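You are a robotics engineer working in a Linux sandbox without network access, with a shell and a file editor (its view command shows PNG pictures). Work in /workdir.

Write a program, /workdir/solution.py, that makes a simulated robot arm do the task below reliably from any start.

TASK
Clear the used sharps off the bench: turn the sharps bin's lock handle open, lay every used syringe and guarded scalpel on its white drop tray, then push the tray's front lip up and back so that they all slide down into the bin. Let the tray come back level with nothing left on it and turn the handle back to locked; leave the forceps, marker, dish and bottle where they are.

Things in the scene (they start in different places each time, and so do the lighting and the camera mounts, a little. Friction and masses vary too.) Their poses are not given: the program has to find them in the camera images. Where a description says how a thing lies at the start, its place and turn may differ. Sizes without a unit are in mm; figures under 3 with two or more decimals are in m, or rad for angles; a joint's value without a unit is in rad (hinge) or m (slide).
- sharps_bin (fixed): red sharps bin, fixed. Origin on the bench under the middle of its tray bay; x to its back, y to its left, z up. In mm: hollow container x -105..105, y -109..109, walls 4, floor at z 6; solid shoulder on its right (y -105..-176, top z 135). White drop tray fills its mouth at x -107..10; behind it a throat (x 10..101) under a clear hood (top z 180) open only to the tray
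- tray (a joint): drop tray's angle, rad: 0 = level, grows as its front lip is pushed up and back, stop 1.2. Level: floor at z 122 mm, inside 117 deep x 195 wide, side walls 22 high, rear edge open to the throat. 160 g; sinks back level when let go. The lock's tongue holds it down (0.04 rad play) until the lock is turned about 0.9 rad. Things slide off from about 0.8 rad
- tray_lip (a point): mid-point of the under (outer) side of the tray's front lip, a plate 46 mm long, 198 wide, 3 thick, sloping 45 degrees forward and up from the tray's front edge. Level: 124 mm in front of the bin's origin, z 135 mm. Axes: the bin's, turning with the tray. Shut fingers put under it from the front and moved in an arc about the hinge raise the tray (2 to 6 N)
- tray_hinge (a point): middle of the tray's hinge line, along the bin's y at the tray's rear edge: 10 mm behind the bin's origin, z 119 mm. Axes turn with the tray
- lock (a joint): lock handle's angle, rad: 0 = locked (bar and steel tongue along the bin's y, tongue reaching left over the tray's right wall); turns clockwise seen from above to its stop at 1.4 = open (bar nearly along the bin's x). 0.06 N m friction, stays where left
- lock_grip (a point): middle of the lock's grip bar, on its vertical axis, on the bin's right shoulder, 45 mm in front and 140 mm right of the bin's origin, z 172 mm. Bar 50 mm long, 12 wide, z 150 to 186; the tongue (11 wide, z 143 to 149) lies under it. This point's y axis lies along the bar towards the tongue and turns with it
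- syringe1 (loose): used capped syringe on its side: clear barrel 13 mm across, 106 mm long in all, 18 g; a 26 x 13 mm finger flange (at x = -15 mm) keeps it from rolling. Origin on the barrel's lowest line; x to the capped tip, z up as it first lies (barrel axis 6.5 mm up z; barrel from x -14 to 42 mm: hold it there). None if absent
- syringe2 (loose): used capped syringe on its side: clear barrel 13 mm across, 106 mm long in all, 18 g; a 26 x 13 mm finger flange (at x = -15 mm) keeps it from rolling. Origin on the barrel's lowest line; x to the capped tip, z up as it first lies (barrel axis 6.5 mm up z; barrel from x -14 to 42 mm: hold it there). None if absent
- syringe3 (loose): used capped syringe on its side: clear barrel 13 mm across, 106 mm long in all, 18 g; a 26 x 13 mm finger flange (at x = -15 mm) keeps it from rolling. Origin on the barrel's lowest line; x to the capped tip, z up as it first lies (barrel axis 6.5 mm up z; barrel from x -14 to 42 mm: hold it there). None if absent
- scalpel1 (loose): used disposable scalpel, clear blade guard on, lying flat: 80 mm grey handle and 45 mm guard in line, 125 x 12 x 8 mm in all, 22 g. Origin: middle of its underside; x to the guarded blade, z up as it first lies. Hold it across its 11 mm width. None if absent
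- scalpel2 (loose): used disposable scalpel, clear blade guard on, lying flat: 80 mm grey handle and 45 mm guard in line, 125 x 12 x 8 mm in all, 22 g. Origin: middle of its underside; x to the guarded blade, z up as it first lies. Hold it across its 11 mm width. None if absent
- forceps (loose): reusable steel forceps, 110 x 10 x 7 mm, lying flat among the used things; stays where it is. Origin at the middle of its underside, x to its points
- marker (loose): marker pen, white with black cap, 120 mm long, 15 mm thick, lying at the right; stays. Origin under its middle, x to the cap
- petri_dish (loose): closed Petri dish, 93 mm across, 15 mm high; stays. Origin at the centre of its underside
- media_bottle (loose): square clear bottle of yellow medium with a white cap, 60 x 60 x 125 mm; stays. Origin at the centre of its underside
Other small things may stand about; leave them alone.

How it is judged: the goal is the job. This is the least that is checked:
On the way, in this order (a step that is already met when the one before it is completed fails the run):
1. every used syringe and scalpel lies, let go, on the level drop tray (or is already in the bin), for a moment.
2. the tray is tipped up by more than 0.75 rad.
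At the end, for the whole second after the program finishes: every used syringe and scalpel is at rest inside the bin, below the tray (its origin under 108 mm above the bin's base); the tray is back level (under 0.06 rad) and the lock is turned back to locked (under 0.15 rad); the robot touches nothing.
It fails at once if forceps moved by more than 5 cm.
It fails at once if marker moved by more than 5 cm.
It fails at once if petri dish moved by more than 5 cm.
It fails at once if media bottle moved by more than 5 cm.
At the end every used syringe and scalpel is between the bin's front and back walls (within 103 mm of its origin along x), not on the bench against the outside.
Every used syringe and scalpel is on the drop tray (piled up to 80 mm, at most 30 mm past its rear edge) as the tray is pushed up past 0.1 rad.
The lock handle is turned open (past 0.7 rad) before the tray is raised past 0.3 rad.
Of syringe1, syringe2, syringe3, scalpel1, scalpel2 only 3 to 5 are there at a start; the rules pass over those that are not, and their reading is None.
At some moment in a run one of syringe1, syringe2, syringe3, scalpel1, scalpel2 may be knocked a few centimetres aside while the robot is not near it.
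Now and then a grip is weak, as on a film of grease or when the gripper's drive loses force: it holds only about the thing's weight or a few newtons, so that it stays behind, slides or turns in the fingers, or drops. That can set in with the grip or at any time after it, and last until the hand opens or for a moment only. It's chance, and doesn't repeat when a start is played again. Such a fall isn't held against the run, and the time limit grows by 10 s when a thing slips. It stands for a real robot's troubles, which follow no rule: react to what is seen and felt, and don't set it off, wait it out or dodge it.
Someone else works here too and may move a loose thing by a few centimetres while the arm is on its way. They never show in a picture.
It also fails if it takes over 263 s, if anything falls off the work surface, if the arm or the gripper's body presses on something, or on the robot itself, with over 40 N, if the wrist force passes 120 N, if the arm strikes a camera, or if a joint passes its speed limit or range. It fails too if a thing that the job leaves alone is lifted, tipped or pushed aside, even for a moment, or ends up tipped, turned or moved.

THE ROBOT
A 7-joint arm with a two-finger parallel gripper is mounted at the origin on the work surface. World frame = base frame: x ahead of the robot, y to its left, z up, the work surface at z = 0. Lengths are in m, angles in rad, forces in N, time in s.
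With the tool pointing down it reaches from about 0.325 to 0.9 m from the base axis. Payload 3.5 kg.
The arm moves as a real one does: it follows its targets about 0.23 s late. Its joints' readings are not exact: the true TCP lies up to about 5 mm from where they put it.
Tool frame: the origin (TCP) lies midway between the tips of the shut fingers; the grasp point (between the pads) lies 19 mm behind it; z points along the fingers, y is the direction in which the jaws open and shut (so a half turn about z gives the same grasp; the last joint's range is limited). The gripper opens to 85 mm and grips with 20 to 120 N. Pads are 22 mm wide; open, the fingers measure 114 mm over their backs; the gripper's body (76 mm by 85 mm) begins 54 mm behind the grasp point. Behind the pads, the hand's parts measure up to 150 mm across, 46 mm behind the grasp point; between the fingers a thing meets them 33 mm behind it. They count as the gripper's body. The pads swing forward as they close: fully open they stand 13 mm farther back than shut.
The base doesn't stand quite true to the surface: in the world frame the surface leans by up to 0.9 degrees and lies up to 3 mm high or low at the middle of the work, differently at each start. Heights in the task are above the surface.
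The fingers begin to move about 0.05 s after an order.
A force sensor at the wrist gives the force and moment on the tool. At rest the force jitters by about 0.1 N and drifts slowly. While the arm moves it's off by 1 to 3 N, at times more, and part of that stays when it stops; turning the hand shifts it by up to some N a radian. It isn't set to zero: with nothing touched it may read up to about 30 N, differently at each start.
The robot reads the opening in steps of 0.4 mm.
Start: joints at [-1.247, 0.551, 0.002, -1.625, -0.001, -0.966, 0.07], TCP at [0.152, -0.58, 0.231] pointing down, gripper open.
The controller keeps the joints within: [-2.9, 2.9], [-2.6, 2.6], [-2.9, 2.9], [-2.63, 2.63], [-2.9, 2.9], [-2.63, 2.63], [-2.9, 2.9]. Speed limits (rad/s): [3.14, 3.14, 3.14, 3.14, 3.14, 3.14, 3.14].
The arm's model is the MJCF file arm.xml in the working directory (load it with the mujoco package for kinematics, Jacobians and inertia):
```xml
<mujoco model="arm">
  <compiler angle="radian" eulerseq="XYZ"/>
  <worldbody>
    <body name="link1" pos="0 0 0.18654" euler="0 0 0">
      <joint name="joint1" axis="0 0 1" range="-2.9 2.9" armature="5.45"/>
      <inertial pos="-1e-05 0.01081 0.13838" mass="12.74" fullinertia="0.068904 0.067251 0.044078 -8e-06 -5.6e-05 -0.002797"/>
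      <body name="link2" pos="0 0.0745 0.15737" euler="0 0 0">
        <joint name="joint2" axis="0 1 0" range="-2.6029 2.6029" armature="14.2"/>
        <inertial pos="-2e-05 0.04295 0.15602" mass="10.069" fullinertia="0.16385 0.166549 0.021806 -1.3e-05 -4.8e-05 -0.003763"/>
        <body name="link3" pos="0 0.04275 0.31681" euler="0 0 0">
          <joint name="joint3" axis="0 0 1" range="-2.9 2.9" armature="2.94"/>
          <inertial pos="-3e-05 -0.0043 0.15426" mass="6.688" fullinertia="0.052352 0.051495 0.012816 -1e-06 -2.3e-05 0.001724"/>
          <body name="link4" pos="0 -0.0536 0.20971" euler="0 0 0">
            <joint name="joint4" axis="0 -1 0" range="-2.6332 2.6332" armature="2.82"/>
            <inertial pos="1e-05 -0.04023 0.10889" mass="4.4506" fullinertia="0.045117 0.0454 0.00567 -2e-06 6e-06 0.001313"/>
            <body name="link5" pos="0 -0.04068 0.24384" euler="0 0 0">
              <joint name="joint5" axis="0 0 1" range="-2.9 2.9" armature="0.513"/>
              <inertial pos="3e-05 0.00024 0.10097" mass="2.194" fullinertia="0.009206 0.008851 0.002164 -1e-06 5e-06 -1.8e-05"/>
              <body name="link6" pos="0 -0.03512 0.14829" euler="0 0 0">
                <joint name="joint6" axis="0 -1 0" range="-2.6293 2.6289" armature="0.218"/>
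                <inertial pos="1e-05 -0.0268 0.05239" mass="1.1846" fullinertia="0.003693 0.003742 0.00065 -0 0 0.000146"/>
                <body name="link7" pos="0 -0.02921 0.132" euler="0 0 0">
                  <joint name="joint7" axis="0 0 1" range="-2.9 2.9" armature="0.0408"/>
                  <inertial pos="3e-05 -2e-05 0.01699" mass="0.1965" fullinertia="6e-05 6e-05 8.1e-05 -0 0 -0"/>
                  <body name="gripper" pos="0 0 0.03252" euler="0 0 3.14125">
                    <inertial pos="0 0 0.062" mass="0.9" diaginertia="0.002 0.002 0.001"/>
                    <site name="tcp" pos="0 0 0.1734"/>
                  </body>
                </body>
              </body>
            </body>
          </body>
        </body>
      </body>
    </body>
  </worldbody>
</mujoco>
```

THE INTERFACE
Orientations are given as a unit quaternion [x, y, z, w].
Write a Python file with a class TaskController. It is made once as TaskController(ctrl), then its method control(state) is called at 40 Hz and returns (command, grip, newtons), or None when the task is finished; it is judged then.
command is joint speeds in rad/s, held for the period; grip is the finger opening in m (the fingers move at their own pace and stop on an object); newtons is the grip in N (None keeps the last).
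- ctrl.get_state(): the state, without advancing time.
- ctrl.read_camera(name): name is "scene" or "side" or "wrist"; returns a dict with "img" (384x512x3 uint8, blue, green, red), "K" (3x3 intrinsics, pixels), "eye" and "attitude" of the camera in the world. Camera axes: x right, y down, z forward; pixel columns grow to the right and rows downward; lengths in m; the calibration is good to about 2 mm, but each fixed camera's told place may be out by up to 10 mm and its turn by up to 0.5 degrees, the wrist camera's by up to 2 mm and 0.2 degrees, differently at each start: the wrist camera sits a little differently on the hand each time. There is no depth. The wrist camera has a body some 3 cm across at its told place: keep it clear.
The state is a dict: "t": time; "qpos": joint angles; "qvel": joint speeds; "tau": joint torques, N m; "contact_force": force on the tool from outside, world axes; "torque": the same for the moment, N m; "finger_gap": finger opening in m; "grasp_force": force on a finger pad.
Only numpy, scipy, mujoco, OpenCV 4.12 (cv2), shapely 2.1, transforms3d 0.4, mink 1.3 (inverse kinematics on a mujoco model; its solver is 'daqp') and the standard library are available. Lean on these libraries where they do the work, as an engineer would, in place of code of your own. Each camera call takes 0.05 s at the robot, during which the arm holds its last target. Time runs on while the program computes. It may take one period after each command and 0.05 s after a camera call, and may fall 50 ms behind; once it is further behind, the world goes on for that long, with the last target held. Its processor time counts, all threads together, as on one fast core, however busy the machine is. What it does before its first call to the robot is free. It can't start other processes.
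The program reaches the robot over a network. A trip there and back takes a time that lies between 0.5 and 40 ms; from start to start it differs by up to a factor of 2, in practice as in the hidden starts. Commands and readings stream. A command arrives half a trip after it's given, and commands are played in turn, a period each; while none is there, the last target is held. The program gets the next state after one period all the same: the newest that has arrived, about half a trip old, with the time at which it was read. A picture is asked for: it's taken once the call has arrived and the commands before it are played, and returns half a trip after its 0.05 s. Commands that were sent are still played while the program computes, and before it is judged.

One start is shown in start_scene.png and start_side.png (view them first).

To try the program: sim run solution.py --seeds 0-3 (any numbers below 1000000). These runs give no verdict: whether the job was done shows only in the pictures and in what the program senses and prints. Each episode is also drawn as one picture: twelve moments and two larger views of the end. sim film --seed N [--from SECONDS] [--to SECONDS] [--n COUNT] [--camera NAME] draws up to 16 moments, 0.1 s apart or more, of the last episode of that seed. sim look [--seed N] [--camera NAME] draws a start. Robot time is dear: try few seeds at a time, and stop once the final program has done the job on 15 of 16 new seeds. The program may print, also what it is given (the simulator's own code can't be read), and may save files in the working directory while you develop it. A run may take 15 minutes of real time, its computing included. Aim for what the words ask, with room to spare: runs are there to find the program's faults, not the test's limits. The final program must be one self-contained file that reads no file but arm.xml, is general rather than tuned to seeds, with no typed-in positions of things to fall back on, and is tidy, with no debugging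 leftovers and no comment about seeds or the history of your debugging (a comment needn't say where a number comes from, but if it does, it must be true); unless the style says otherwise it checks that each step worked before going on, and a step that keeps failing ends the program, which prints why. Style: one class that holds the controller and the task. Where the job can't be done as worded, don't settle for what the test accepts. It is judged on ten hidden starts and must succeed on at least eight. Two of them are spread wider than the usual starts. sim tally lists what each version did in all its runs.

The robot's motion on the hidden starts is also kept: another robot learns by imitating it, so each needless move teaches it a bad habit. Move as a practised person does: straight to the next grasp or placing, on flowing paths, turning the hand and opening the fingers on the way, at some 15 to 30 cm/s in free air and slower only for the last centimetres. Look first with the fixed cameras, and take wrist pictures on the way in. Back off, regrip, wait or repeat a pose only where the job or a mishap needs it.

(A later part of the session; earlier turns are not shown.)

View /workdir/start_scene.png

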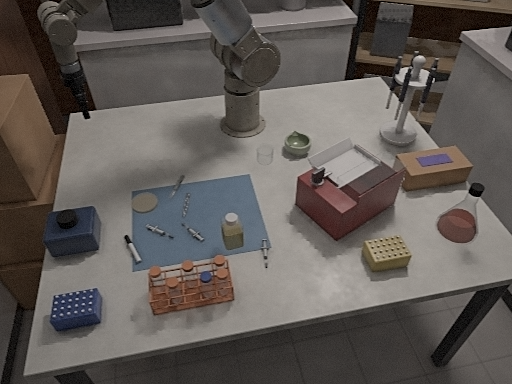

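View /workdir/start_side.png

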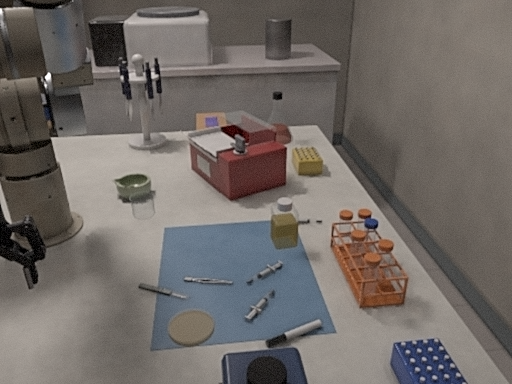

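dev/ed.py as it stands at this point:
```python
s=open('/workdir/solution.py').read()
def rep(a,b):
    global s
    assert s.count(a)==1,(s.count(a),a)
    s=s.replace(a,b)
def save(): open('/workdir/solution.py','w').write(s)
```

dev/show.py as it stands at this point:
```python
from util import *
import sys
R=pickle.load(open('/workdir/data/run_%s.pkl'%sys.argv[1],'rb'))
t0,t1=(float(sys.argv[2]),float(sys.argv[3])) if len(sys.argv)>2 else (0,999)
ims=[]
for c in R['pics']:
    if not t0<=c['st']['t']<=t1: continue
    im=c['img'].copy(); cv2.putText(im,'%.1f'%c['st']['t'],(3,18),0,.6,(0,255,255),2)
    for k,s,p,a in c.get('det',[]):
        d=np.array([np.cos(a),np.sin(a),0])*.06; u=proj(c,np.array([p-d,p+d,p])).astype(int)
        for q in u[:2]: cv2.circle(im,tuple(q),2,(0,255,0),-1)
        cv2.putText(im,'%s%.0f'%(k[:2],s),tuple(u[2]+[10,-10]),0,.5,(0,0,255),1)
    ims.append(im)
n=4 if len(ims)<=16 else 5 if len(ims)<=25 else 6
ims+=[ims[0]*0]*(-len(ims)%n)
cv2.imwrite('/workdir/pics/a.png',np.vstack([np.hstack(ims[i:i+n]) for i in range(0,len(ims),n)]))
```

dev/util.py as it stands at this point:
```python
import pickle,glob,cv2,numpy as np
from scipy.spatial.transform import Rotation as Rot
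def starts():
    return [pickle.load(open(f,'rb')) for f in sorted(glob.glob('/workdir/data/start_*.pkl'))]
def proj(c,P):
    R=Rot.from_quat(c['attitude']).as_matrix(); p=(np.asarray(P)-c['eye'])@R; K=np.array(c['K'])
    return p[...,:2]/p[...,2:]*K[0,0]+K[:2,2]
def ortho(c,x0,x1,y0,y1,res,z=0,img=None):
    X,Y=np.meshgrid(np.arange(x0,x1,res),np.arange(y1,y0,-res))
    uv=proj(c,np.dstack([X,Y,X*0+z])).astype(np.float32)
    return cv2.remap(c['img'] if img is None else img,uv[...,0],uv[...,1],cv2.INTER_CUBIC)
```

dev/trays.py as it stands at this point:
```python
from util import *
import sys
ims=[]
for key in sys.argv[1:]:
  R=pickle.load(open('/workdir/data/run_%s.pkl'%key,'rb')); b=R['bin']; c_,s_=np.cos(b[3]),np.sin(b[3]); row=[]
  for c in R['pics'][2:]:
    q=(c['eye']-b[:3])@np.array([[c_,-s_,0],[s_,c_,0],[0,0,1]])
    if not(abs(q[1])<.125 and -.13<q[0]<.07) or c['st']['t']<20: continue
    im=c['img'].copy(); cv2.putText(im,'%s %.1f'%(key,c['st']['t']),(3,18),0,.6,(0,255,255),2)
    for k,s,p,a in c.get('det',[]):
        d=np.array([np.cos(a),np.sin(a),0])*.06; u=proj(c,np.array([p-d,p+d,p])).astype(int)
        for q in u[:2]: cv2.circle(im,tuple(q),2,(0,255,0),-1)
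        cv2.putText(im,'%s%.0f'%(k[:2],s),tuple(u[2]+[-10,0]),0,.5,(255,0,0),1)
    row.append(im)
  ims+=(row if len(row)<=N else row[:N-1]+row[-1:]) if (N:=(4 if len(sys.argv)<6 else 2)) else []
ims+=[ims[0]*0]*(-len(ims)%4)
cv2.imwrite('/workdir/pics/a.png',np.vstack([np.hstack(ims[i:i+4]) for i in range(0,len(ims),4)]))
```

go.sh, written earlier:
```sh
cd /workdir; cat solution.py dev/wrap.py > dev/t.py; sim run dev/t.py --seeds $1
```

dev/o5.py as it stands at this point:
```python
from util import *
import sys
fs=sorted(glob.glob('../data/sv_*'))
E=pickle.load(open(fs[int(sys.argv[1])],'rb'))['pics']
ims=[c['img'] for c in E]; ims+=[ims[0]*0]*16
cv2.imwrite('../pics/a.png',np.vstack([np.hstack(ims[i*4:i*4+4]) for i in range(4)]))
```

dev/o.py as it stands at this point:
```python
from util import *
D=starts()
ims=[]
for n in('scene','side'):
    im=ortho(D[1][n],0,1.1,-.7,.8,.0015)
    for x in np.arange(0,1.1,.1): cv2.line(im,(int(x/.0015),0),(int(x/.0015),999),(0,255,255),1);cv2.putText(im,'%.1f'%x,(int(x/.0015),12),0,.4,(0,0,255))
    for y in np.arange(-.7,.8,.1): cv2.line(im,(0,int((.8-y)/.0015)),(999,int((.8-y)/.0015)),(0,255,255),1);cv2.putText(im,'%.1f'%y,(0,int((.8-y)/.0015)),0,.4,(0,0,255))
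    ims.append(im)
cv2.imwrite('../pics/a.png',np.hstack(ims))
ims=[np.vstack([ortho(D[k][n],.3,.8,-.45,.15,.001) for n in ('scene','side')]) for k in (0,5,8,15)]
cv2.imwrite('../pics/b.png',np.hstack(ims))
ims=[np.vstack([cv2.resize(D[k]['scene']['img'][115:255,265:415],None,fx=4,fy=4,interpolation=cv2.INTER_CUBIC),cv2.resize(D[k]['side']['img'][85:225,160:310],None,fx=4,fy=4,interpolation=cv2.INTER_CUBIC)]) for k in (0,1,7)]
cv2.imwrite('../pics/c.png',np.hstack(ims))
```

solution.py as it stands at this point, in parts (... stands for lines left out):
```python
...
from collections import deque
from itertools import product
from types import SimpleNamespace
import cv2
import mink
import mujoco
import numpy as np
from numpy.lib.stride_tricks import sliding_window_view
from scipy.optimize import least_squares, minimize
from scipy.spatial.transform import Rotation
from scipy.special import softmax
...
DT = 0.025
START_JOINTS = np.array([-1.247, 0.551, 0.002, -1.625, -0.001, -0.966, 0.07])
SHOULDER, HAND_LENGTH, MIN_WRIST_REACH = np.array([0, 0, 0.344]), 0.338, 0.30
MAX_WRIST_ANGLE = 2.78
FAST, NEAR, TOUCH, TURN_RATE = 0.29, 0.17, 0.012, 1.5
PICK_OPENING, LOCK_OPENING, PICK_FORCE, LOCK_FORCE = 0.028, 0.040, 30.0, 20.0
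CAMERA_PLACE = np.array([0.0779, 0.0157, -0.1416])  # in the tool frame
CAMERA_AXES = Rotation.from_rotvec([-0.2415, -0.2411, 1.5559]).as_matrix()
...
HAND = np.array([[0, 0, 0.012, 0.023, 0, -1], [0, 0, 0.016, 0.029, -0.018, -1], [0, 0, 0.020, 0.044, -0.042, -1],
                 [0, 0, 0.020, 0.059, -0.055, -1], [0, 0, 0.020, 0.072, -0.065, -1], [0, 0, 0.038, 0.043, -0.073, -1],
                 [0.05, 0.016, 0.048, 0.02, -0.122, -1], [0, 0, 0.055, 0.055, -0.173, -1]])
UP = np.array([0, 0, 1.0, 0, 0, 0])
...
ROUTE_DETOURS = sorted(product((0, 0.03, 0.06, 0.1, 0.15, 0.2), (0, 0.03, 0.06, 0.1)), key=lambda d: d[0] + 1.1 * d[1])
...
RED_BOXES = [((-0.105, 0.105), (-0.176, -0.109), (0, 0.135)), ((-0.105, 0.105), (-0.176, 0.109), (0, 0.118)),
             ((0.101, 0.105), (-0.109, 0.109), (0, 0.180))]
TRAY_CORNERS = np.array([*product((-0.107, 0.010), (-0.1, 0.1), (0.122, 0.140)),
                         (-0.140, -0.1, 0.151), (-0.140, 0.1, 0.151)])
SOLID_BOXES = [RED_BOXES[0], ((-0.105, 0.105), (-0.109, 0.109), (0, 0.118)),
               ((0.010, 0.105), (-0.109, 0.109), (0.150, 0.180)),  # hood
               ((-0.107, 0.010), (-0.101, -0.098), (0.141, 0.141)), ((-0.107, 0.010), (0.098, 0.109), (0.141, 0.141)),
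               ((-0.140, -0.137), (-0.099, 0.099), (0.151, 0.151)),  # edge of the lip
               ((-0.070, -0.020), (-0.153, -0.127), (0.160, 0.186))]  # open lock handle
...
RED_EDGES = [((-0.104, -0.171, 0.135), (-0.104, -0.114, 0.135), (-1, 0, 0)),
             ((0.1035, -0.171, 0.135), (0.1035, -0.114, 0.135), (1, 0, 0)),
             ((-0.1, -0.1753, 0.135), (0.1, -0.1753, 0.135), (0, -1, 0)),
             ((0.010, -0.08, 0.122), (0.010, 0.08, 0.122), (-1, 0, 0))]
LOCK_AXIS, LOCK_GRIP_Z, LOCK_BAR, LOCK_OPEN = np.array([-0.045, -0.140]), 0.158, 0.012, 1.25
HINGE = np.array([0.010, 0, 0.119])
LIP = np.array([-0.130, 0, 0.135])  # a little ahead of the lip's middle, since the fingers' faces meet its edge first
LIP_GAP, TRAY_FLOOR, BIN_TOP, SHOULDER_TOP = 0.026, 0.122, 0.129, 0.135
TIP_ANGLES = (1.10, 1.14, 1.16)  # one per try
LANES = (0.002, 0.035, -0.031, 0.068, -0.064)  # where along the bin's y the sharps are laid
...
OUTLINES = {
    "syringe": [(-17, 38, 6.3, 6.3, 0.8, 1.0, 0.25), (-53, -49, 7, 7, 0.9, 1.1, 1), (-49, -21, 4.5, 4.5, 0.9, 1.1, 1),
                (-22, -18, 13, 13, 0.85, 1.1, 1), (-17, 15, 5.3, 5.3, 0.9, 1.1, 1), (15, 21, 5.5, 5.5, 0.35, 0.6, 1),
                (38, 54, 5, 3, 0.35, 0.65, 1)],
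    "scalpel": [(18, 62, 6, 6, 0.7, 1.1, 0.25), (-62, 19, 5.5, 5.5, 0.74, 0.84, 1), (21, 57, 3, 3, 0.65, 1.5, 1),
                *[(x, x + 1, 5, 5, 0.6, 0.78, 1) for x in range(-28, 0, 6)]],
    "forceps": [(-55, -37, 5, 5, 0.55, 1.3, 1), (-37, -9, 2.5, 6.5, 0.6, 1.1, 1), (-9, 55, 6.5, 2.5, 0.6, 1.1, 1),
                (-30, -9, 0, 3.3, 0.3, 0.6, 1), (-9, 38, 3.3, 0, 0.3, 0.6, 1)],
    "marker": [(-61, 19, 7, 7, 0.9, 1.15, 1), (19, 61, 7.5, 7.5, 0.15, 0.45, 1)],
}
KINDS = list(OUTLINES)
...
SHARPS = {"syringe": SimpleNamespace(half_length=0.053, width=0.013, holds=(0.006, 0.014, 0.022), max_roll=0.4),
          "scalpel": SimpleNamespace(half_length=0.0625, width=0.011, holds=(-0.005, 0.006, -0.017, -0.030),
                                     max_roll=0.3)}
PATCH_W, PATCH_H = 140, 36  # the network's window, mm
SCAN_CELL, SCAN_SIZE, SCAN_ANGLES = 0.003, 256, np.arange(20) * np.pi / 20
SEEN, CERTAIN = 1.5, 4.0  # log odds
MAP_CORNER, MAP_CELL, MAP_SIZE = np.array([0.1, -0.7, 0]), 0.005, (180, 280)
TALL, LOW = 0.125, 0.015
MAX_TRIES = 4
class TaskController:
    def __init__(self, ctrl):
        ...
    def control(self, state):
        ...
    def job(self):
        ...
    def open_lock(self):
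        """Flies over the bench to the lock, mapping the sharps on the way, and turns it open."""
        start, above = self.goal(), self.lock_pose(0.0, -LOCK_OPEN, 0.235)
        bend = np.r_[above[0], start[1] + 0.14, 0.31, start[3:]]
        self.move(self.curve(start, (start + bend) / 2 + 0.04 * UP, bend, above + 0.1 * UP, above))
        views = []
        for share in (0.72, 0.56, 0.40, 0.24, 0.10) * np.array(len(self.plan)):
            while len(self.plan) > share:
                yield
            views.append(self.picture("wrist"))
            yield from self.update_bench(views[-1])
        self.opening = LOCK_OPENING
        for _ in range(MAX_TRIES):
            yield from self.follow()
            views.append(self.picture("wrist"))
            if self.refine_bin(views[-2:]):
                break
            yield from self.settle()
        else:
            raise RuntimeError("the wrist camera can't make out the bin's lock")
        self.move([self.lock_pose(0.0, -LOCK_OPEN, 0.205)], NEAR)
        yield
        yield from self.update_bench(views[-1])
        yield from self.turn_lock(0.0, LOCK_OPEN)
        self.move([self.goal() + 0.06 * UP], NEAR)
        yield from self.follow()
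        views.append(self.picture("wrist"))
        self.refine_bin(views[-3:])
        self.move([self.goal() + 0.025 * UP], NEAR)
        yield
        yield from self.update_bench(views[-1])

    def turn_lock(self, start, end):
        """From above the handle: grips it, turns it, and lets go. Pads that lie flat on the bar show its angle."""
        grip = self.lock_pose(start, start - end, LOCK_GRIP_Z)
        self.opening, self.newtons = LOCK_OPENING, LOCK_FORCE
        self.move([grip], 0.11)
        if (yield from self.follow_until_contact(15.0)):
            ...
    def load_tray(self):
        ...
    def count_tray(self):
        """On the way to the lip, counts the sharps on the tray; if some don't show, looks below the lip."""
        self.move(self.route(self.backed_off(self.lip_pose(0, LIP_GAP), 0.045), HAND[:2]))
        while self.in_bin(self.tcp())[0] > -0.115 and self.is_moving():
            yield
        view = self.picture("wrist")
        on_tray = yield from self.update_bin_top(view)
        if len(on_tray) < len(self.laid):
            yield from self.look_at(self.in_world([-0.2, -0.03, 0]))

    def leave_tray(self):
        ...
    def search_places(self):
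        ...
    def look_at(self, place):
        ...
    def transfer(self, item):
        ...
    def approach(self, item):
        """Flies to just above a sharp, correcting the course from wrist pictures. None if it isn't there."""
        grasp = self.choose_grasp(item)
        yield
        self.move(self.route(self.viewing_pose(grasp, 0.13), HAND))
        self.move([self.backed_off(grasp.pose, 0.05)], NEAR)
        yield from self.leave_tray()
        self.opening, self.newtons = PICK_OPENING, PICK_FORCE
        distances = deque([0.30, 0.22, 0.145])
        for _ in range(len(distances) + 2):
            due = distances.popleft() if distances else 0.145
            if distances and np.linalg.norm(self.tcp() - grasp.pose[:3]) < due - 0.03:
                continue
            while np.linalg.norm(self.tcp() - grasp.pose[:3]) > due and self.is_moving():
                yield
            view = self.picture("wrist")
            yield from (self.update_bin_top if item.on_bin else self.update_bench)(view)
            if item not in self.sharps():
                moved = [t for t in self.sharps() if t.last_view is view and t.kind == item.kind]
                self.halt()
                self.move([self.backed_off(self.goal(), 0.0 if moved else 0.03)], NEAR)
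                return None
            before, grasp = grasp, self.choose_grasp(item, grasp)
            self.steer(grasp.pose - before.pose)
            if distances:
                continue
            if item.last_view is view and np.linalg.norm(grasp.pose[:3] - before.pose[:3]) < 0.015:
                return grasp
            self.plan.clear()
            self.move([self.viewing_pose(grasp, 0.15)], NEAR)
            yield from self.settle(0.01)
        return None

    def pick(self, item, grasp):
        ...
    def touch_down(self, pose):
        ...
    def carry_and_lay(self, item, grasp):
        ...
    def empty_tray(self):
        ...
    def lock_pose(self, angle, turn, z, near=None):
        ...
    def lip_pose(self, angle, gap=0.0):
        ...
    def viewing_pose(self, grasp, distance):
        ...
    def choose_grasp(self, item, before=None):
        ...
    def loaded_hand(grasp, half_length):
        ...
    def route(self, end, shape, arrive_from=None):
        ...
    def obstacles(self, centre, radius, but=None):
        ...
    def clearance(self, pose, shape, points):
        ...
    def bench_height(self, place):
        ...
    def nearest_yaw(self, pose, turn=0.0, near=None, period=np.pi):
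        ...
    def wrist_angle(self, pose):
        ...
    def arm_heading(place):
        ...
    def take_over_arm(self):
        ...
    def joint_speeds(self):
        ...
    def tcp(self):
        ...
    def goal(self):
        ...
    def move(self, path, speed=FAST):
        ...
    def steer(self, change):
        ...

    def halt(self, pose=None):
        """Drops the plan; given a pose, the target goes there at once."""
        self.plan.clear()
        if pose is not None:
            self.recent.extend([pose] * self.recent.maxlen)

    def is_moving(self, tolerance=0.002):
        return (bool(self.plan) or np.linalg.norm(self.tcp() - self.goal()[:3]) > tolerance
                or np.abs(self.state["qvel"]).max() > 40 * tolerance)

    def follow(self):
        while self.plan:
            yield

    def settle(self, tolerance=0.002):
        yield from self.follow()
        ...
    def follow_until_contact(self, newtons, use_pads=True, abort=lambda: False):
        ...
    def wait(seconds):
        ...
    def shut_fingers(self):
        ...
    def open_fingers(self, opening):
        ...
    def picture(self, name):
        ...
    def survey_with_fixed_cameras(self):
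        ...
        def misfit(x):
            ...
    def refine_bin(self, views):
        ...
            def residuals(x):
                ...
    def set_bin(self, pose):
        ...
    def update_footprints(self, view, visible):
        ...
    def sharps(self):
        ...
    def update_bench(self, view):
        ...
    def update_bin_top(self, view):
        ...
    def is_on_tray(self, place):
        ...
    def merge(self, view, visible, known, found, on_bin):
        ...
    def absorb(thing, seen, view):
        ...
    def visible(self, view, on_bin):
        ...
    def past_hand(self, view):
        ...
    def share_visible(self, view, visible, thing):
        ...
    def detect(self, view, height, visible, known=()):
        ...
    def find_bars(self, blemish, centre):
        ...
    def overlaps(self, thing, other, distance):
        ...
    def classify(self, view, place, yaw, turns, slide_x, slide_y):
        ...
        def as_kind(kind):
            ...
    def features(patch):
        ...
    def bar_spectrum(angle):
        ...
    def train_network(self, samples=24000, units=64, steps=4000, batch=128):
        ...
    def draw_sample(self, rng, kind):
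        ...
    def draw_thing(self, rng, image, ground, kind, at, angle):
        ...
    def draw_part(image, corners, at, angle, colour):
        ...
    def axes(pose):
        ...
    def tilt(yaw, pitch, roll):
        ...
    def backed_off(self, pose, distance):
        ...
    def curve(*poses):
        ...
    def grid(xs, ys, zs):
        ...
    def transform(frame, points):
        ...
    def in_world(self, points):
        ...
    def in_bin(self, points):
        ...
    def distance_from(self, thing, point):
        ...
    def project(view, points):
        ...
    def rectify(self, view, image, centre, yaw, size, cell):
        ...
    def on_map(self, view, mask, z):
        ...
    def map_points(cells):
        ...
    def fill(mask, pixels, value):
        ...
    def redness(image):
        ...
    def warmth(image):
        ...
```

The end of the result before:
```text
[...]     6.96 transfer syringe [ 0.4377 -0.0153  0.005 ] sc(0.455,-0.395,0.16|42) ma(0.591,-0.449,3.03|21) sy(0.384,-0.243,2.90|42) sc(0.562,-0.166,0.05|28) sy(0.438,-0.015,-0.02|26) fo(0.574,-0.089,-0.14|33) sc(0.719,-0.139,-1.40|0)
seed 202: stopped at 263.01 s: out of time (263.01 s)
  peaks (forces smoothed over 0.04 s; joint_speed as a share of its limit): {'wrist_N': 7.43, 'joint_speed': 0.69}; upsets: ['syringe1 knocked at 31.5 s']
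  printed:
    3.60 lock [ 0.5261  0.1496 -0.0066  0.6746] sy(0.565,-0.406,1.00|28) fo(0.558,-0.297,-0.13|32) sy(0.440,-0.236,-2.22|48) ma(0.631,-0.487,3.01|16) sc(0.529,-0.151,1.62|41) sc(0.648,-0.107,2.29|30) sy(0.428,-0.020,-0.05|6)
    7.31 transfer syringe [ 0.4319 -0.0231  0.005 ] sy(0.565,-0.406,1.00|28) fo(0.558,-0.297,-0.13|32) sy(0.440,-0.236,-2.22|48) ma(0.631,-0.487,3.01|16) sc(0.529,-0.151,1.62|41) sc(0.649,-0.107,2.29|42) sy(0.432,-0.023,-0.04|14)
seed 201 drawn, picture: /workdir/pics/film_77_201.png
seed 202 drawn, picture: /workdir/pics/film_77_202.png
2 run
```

```bash
cd /workdir/dev; cat > e6.py <<'E'
from ed import *
rep('''        while self.in_bin(self.tcp())[0] > -0.115 and self.is_moving():
            yield
''','''        yield from self.follow_until(lambda: self.in_bin(self.tcp())[0] < -0.115)
''')
rep('''        distances = deque([0.30, 0.22, 0.145])
        for _ in range(len(distances) + 2):
            due = distances.popleft() if distances else 0.145
            if distances and np.linalg.norm(self.tcp() - grasp.pose[:3]) < due - 0.03:
                continue
            while np.linalg.norm(self.tcp() - grasp.pose[:3]) > due and self.is_moving():
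                yield
''','''        to_go = lambda: np.linalg.norm(self.tcp() - grasp.pose[:3])
        for due, is_last in ((0.30, False), (0.22, False), (0.145, True), (np.inf, True), (np.inf, True)):
            if not is_last and to_go() < due - 0.03:
                continue
            yield from self.follow_until(lambda: to_go() < due)
''')
rep('''            if distances:
                continue
''','''            if not is_last:
                continue
''')
rep('''    def is_moving(self, tolerance=0.002):
        return (bool(self.plan) or np.linalg.norm(self.tcp() - self.goal()[:3]) > tolerance
                or np.abs(self.state["qvel"]).max() > 40 * tolerance)

''','')
rep('''        yield from self.follow()
        for _ in range(round(0.9 / DT)):
            if not self.is_moving(tolerance):
                return
            yield
''','''        yield from self.follow()
        for _ in range(round(0.9 / DT)):
            error, speed = np.linalg.norm(self.tcp() - self.goal()[:3]), np.abs(self.state["qvel"]).max()
            if error < tolerance and speed < 40 * tolerance:
                return
            yield

    def follow_until(self, condition):
        """Follows the plan until a condition holds, or else to rest."""
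        for _ in self.settle(0.01):
            if condition():
                return
            yield
''')
save()
E
python e6.py; cd ..; grep -n "while \|is_moving" solution.py; sh dev/go.sh 201-202 | cut -c1-250; cd dev; python show.py 1.4967 6 13;  cp ../pics/a.png ../pics/b.png; python show.py 1.4680 6 13; python -c "
import cv2,numpy as np; cv2.imwrite('../pics/a.png',np.vstack([cv2.imread('../pics/b.png'),cv2.imread('../pics/a.png')]))"
```

View /workdir/pics/a.png

```text
147:            while len(self.plan) > share:
224:        while self.plan and self.is_on_tray(self.tcp()) and self.in_bin(self.tcp())[2] < TRAY_FLOOR + 0.03:
360:        while len(self.plan) > 8 and held():
390:            while len(self.plan) > 30:
393:            while len(self.plan) > 4:
400:            while self.sharps() and top < TIP_ANGLES[-1]:
592:        while self.plan:
1084:        while len(poses) > 1:
seed 201: ran (55.09 s)
  peaks (forces smoothed over 0.04 s; joint_speed as a share of its limit): {'wrist_N': 27.79, 'joint_speed': 0.69}; upsets: ['scalpel1 knocked at 10.1 s']
  printed:
    3.61 lock [ 0.5396  0.1583 -0.0046  0.629 ] sc(0.455,-0.395,0.16|42) ma(0.591,-0.449,3.03|21) sy(0.384,-0.243,2.90|42) sc(0.562,-0.166,0.05|28) sy(0.437,-0.015,-0.02|16) fo(0.575,-0.090,-0.14|23) sc(0.719,-0.139,-1.40|0)
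    6.96 transfer syringe [ 0.4377 -0.0153  0.005 ] sc(0.455,-0.395,0.16|42) ma(0.591,-0.449,3.03|21) sy(0.384,-0.243,2.90|42) sc(0.562,-0.166,0.05|28) sy(0.438,-0.015,-0.02|26) fo(0.574,-0.089,-0.14|33) sc(0.719,-0.139,-1.40|0)
    Missed the syringe; looking again.
    14.34  pick False gap 0.0279 clr 0.020 hold 0.006 pitch -0.55 roll 0.00 yaw -0.02 h 9.0000 exp 0.0057
    14.34 transfer syringe [ 0.3838 -0.2429  0.005 ] sc(0.455,-0.395,0.16|42) ma(0.591,-0.449,3.03|21) sy(0.384,-0.243,2.85|63) sc(0.575,-0.204,0.06|49) sy(0.437,-0.016,-0.02|43) fo(0.571,-0.090,-0.14|61) sc(0.719,-0.139,-1.40|0)
    18.26  pick True gap 0.0115 clr 0.030 hold 0.006 pitch 0.00 roll 0.00 yaw -0.24 h -0.0044 exp 0.0000
    20.98 transfer scalpel [ 0.5758 -0.2049  0.005 ] 
    24.89  pick True gap 0.0100 clr 0.030 hold -0.005 pitch 0.00 roll 0.00 yaw 0.06 h -0.0031 exp -0.0038
    27.67 transfer scalpel [ 0.4563 -0.3954  0.0016] 
    32.45  pick True gap 0.0100 clr 0.030 hold -0.005 pitch 0.00 roll 0.00 yaw 0.16 h -0.0056 exp -0.0036
    35.58 transfer syringe [0.4381 0.     0.0017] ma(0.593,-0.450,3.01|37) sy(0.438,0.000,-0.21|72) fo(0.574,-0.088,-0.14|105) sc(0.719,-0.139,-1.40|0)
    39.16  pick True gap 0.0111 clr 0.016 hold 0.006 pitch -0.55 roll 0.00 yaw -0.20 h -0.0031 exp 0.0035
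    44.37  looked [ 0.3954  0.016  -0.0047] ma(0.593,-0.450,3.01|37) fo(0.573,-0.088,-0.14|123) sc(0.719,-0.139,-1.40|0) laid 4
    44.37 tip 4 ma(0.593,-0.450,3.01|37) fo(0.573,-0.088,-0.14|123) sc(0.719,-0.139,-1.40|0)
    50.39 lock [ 0.5392  0.1582 -0.0047  0.6305] 
    Done: 4 sharps tipped into the bin, tray level and locked.
    key 1.4967
seed 202: ran (60.21 s)
  peaks (forces smoothed over 0.04 s; joint_speed as a share of its limit): {'wrist_N': 38.07, 'joint_speed': 0.7}; upsets: ['syringe1 knocked at 31.5 s']
  printed:
    3.60 lock [ 0.5261  0.1496 -0.0066  0.6746] sy(0.565,-0.406,1.00|28) fo(0.558,-0.297,-0.13|32) sy(0.440,-0.236,-2.22|48) ma(0.631,-0.487,3.01|16) sc(0.529,-0.151,1.62|41) sc(0.648,-0.107,2.29|30) sy(0.428,-0.020,-0.05|6)
    7.31 transfer syringe [ 0.4319 -0.0231  0.005 ] sy(0.565,-0.406,1.00|28) fo(0.558,-0.297,-0.13|32) sy(0.440,-0.236,-2.22|48) ma(0.631,-0.487,3.01|16) sc(0.529,-0.151,1.62|41) sc(0.649,-0.107,2.29|42) sy(0.432,-0.023,-0.04|14)
    14.17  pick True gap 0.0111 clr 0.021 hold 0.006 pitch -0.55 roll 0.00 yaw -0.03 h -0.0014 exp 0.0057
    16.97 transfer syringe [ 0.4381 -0.2363  0.005 ] 
    22.72  pick True gap 0.0115 clr 0.030 hold 0.006 pitch 0.00 roll 0.00 yaw 0.91 h -0.0006 exp -0.0012
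    25.47 transfer syringe [ 0.5686 -0.4123  0.0038] 
    30.27  pick True gap 0.0115 clr 0.030 hold 0.006 pitch 0.00 roll 0.00 yaw 0.96 h -0.0008 exp -0.0002
    33.45 transfer scalpel [ 0.6531 -0.1103  0.0041] 
    37.31  pick True gap 0.0100 clr 0.014 hold -0.005 pitch 0.00 roll 0.00 yaw -0.85 h -0.0003 exp -0.0014
    40.18 transfer scalpel [ 0.5343 -0.1532  0.0037] 
    44.14  pick True gap 0.0100 clr 0.018 hold -0.017 pitch 0.00 roll 0.00 yaw 1.62 h -0.0004 exp -0.0008
    49.38  looked [ 0.3897 -0.0015 -0.0045] fo(0.564,-0.300,-0.13|131) ma(0.634,-0.495,3.00|46) ma(0.554,-0.481,-0.18|1) laid 5
    49.38 tip 5 fo(0.564,-0.300,-0.13|131) ma(0.634,-0.495,3.00|46) ma(0.554,-0.481,-0.18|1)
    55.38 lock [ 0.526   0.1479 -0.0045  0.6825] 
    Done: 5 sharps tipped into the bin, tray level and locked.
    key 1.4680
seed 201 drawn, picture: /workdir/pics/film_79_201.png
seed 202 drawn, picture: /workdir/pics/film_79_202.png
2 run
```

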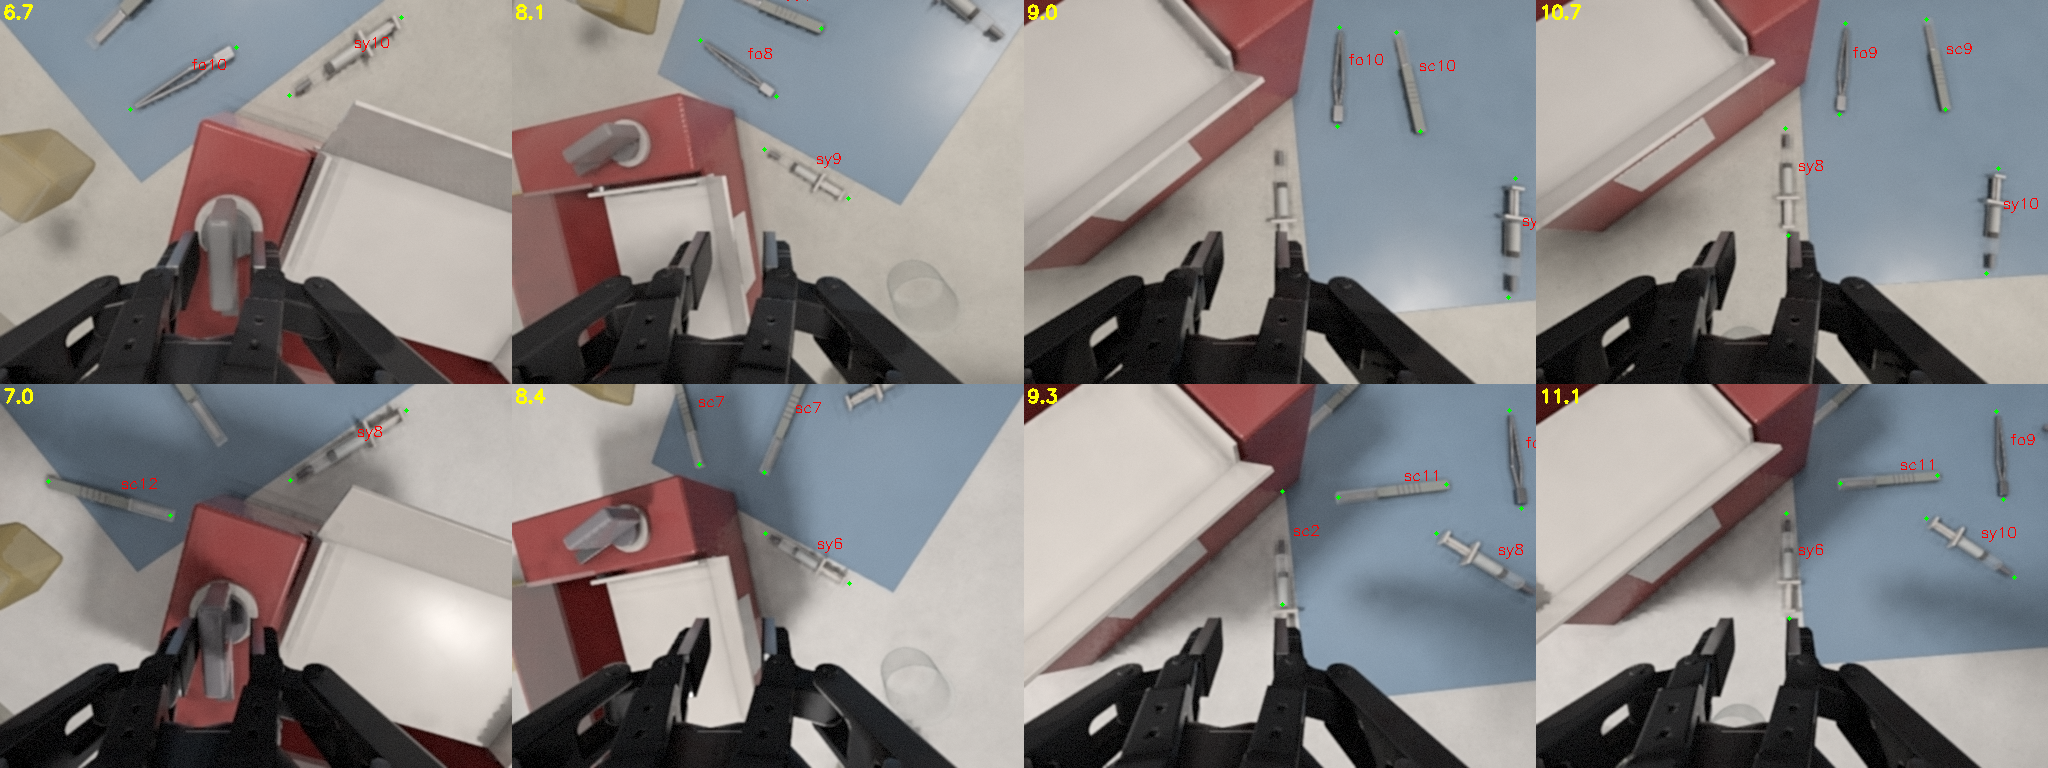

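```bash
cd /workdir/dev; python - <<'E'
from util import *
np.set_printoptions(precision=3,suppress=True,linewidth=200)
for key,a,b in(('1.4967',8.6,13.4),('1.4668',9,11.6)):
  R=pickle.load(open('/workdir/data/run_%s.pkl'%key,'rb'))
  L=[l for l in R['log'] if a<l['t']<b]
  for l in L[::8]: print('%.1f'%l['t'],l['tcp'],l['raw'][:3],l['qt'],(l['contact_force']-L[0]['contact_force']).round(0),l['finger_gap'])
E
python trays.py 1.4967 1.4680; cat kin.py | head -40
```

View /workdir/pics/a.png

```text
8.6 [0.363 0.003 0.183] [ 0.345 -0.014  0.094] [ 0.53   0.408 -0.272 -2.593  0.31   0.298  0.078] [0. 0. 0.] 0.027860000000000003
8.8 [0.372 0.011 0.162] [ 0.373 -0.015  0.076] [ 0.329  0.543 -0.096 -2.593  0.296  0.458 -0.   ] [-0.  1.  0.] 0.027860000000000003
9.1 [0.411 0.002 0.115] [ 0.402 -0.016  0.058] [ 0.432  0.829 -0.351 -2.593 -0.144  0.74   0.415] [ 2. -1. -2.] 0.027860000000000003
9.3 [ 0.434 -0.009  0.085] [ 0.395 -0.016  0.064] [ 0.573  1.231 -0.745 -2.593 -0.494  1.175  0.812] [ 2.  2. -3.] 0.027860000000000003
9.5 [ 0.438 -0.021  0.058] [ 0.368 -0.015  0.085] [ 0.593  1.205 -0.816 -2.593 -0.583  1.152  0.862] [ 1. -1. -5.] 0.027860000000000003
9.7 [ 0.429 -0.016  0.063] [ 0.341 -0.014  0.106] [ 0.591  0.939 -0.71  -2.593 -0.554  0.855  0.779] [-1.  2. -6.] 0.027860000000000003
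9.9 [ 0.423 -0.014  0.094] [ 0.331 -0.014  0.114] [ 0.564  0.589 -0.441 -2.593 -0.184  0.452  0.463] [ 2. -1. -2.] 0.027860000000000003
10.1 [ 0.413 -0.008  0.134] [ 0.331 -0.014  0.114] [ 0.484  0.432 -0.252 -2.593  0.256  0.323  0.054] [ 3. -1. -1.] 0.027860000000000003
10.3 [ 0.39  -0.002  0.151] [ 0.331 -0.014  0.114] [ 0.379  0.342 -0.121 -2.593  0.572  0.275 -0.276] [-0.  0. -2.] 0.027860000000000003
10.5 [0.373 0.004 0.157] [ 0.331 -0.014  0.114] [ 0.38   0.341 -0.122 -2.593  0.573  0.274 -0.276] [ 1.  0. -2.] 0.027860000000000003
10.7 [0.368 0.007 0.158] [ 0.331 -0.014  0.114] [ 0.38   0.341 -0.122 -2.593  0.573  0.274 -0.276] [ 2. -0. -2.] 0.027860000000000003
10.9 [0.365 0.007 0.156] [ 0.338 -0.014  0.108] [ 0.372  0.344 -0.114 -2.593  0.57   0.277 -0.276] [ 1. -1. -2.] 0.027860000000000003
11.1 [0.366 0.006 0.154] [ 0.365 -0.015  0.087] [ 0.299  0.438 -0.052 -2.593  0.445  0.369 -0.162] [ 1. -1. -2.] 0.027860000000000003
11.3 [0.388 0.003 0.137] [ 0.392 -0.015  0.066] [ 0.377  0.694 -0.228 -2.593  0.021  0.604  0.246] [ 1. -1. -1.] 0.027860000000000003
11.5 [ 0.42  -0.008  0.1  ] [ 0.419 -0.016  0.045] [ 0.511  1.066 -0.579 -2.593 -0.376  1.002  0.653] [ 1. -0. -1.] 0.027860000000000003
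11.7 [ 0.437 -0.02   0.064] [ 0.435 -0.016  0.027] [ 0.592  1.481 -0.855 -2.593 -0.503  1.442  0.926] [ 3. -0. -4.] 0.027860000000000003
11.9 [ 0.434 -0.023  0.031] [ 0.44  -0.016  0.02 ] [ 0.541  1.357 -0.687 -2.591 -0.397  1.315  0.778] [ 2. -1. -1.] 0.027860000000000003
12.1 [ 0.432 -0.019  0.016] [ 0.43  -0.02   0.018] [ 0.531  1.383 -0.688 -2.593 -0.396  1.342  0.775] [ 2.  0. -1.] 0.027860000000000003
12.3 [ 0.444 -0.016  0.025] [ 0.43  -0.02   0.018] [ 0.585  1.601 -0.871 -2.593 -0.47   1.557  0.96 ] [ 3.  2. -1.] 0.014726000000000001
12.5 [ 0.436 -0.022  0.016] [ 0.43  -0.02   0.018] [ 0.584  1.598 -0.869 -2.593 -0.469  1.554  0.958] [ 5.  2. 19.] 0.0
12.7 [ 0.435 -0.022  0.016] [ 0.43  -0.02   0.018] [ 0.584  1.596 -0.868 -2.593 -0.469  1.552  0.956] [ 2. -3. 10.] 0.020696000000000003
12.9 [ 0.435 -0.02   0.016] [ 0.412 -0.02   0.048] [ 0.589  1.572 -0.907 -2.593 -0.518  1.533  0.972] [ 3. -2.  5.] 0.027860000000000003
13.1 [ 0.432 -0.02   0.021] [ 0.394 -0.019  0.077] [ 0.569  1.301 -0.822 -2.593 -0.555  1.265  0.857] [ 3.  0. -4.] 0.027860000000000003
13.3 [ 0.433 -0.02   0.049] [ 0.376 -0.019  0.106] [ 0.59   1.14  -0.849 -2.593 -0.639  1.105  0.865] [ 1.  0. -5.] 0.027860000000000003
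9.0 [0.437 0.008 0.152] [0.449 0.004 0.088] [ 0.372  0.676 -0.238 -2.591 -0.024  0.647  0.282] [0. 0. 0.] 0.027860000000000003
9.3 [0.444 0.006 0.106] [0.467 0.004 0.059] [ 0.315  0.753 -0.179 -2.56   0.012  0.699  0.239] [ 1.  0. -1.] 0.027860000000000003
9.5 [0.458 0.006 0.082] [0.488 0.005 0.035] [ 0.286  0.824 -0.145 -2.512  0.043  0.724  0.221] [-0.  0. -0.] 0.027860000000000003
9.7 [0.476 0.007 0.055] [0.495 0.005 0.023] [ 0.264  0.867 -0.122 -2.47   0.062  0.727  0.201] [-1.  0. -0.] 0.027860000000000003
9.9 [0.49  0.006 0.034] [0.499 0.004 0.017] [ 0.248  0.884 -0.105 -2.456  0.074  0.732  0.184] [2. 1. 1.] 0.027860000000000003
10.1 [0.496 0.005 0.023] [0.5   0.004 0.013] [ 0.238  0.893 -0.094 -2.448  0.082  0.735  0.172] [2. 0. 1.] 0.027860000000000003
10.3 [0.499 0.004 0.017] [0.5   0.004 0.011] [ 0.232  0.899 -0.087 -2.447  0.087  0.74   0.165] [ 0. -0.  1.] 0.027860000000000003
10.5 [0.5   0.004 0.013] [0.5   0.004 0.008] [ 0.229  0.904 -0.082 -2.446  0.091  0.745  0.16 ] [ 0. -0.  1.] 0.027860000000000003
10.7 [0.5   0.004 0.01 ] [0.5   0.004 0.006] [ 0.226  0.91  -0.079 -2.446  0.094  0.751  0.157] [0. 0. 1.] 0.027860000000000003
10.9 [0.5   0.004 0.008] [0.5   0.004 0.004] [ 0.224  0.917 -0.076 -2.445  0.095  0.757  0.156] [ 1. -0.  1.] 0.027860000000000003
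11.1 [0.5   0.004 0.005] [0.5   0.004 0.001] [ 0.223  0.923 -0.075 -2.445  0.096  0.763  0.155] [0. 0. 1.] 0.027860000000000003
11.3 [0.5   0.004 0.003] [ 0.5    0.004 -0.001] [ 0.222  0.93  -0.073 -2.444  0.097  0.769  0.155] [1. 0. 1.] 0.027860000000000003
11.5 [0.501 0.004 0.003] [0.5   0.004 0.005] [ 0.221  0.915 -0.073 -2.445  0.098  0.755  0.151] [-2.  3.  8.] 0.025472
from replay import *
c=T(None)
def play():
    err=0;sp=0;qs=[]
    for i in range(len(c.plan)+15):
        v=c.joint_speeds(); p=np.mean(c.recent,0); d=c.target.data
        err=max(err,np.linalg.norm(d.site_xpos[0]-p[:3]),.1*np.linalg.norm(d.site_xmat[0].reshape(3,3)-c.axes(p))); sp=max(sp,abs(v).max()); qs.append(c.target.q)
    qs=np.array(qs); return 'e%.4f v%.1f j3 %.2f j4 %.2f j5 %.2f j7 %.2f'%(err,sp,abs(qs[:,2]).max(),abs(qs[:,3]).max(),abs(qs[:,4]).max(),abs(qs[:,6]).max())
for r,pol,rel in [(r,.45,rel) for r in (.5,.54,.6,.7) for rel in (-.45,-.3,-.15,.1,.45,.7)]:
    c.state=dict(qpos=S.START_JOINTS); c.take_over_arm(); c.set_bin(np.array([r*np.cos(pol),r*np.sin(pol),0,pol+rel]))
    c.move([[.5,-.3,.3,-1.3,0,0]]); g=c.lock_pose(0,-1.25,.158); c.move([g]); c.move([g-[0,0,0,1.25,0,0]]); a=play()
    c.move([np.r_[c.in_world([-.04,0,.13]),c.bin[3],0,0]]); play()
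    arc=np.array([c.lip_pose(x) for x in np.linspace(0,1.08,24)]); rd=c.lip_pose(0,.028)
    c.move([rd+.05*S.UP,rd]); c.move(arc,.13); c.move(arc[::-1],.17); b=play()
    print(r,rel,'yaw %.2f'%g[3],a,'|',b,'lean',np.linalg.norm([rd[4:],arc[0,4:],arc[-1,4:]],axis=1).round(2))
```

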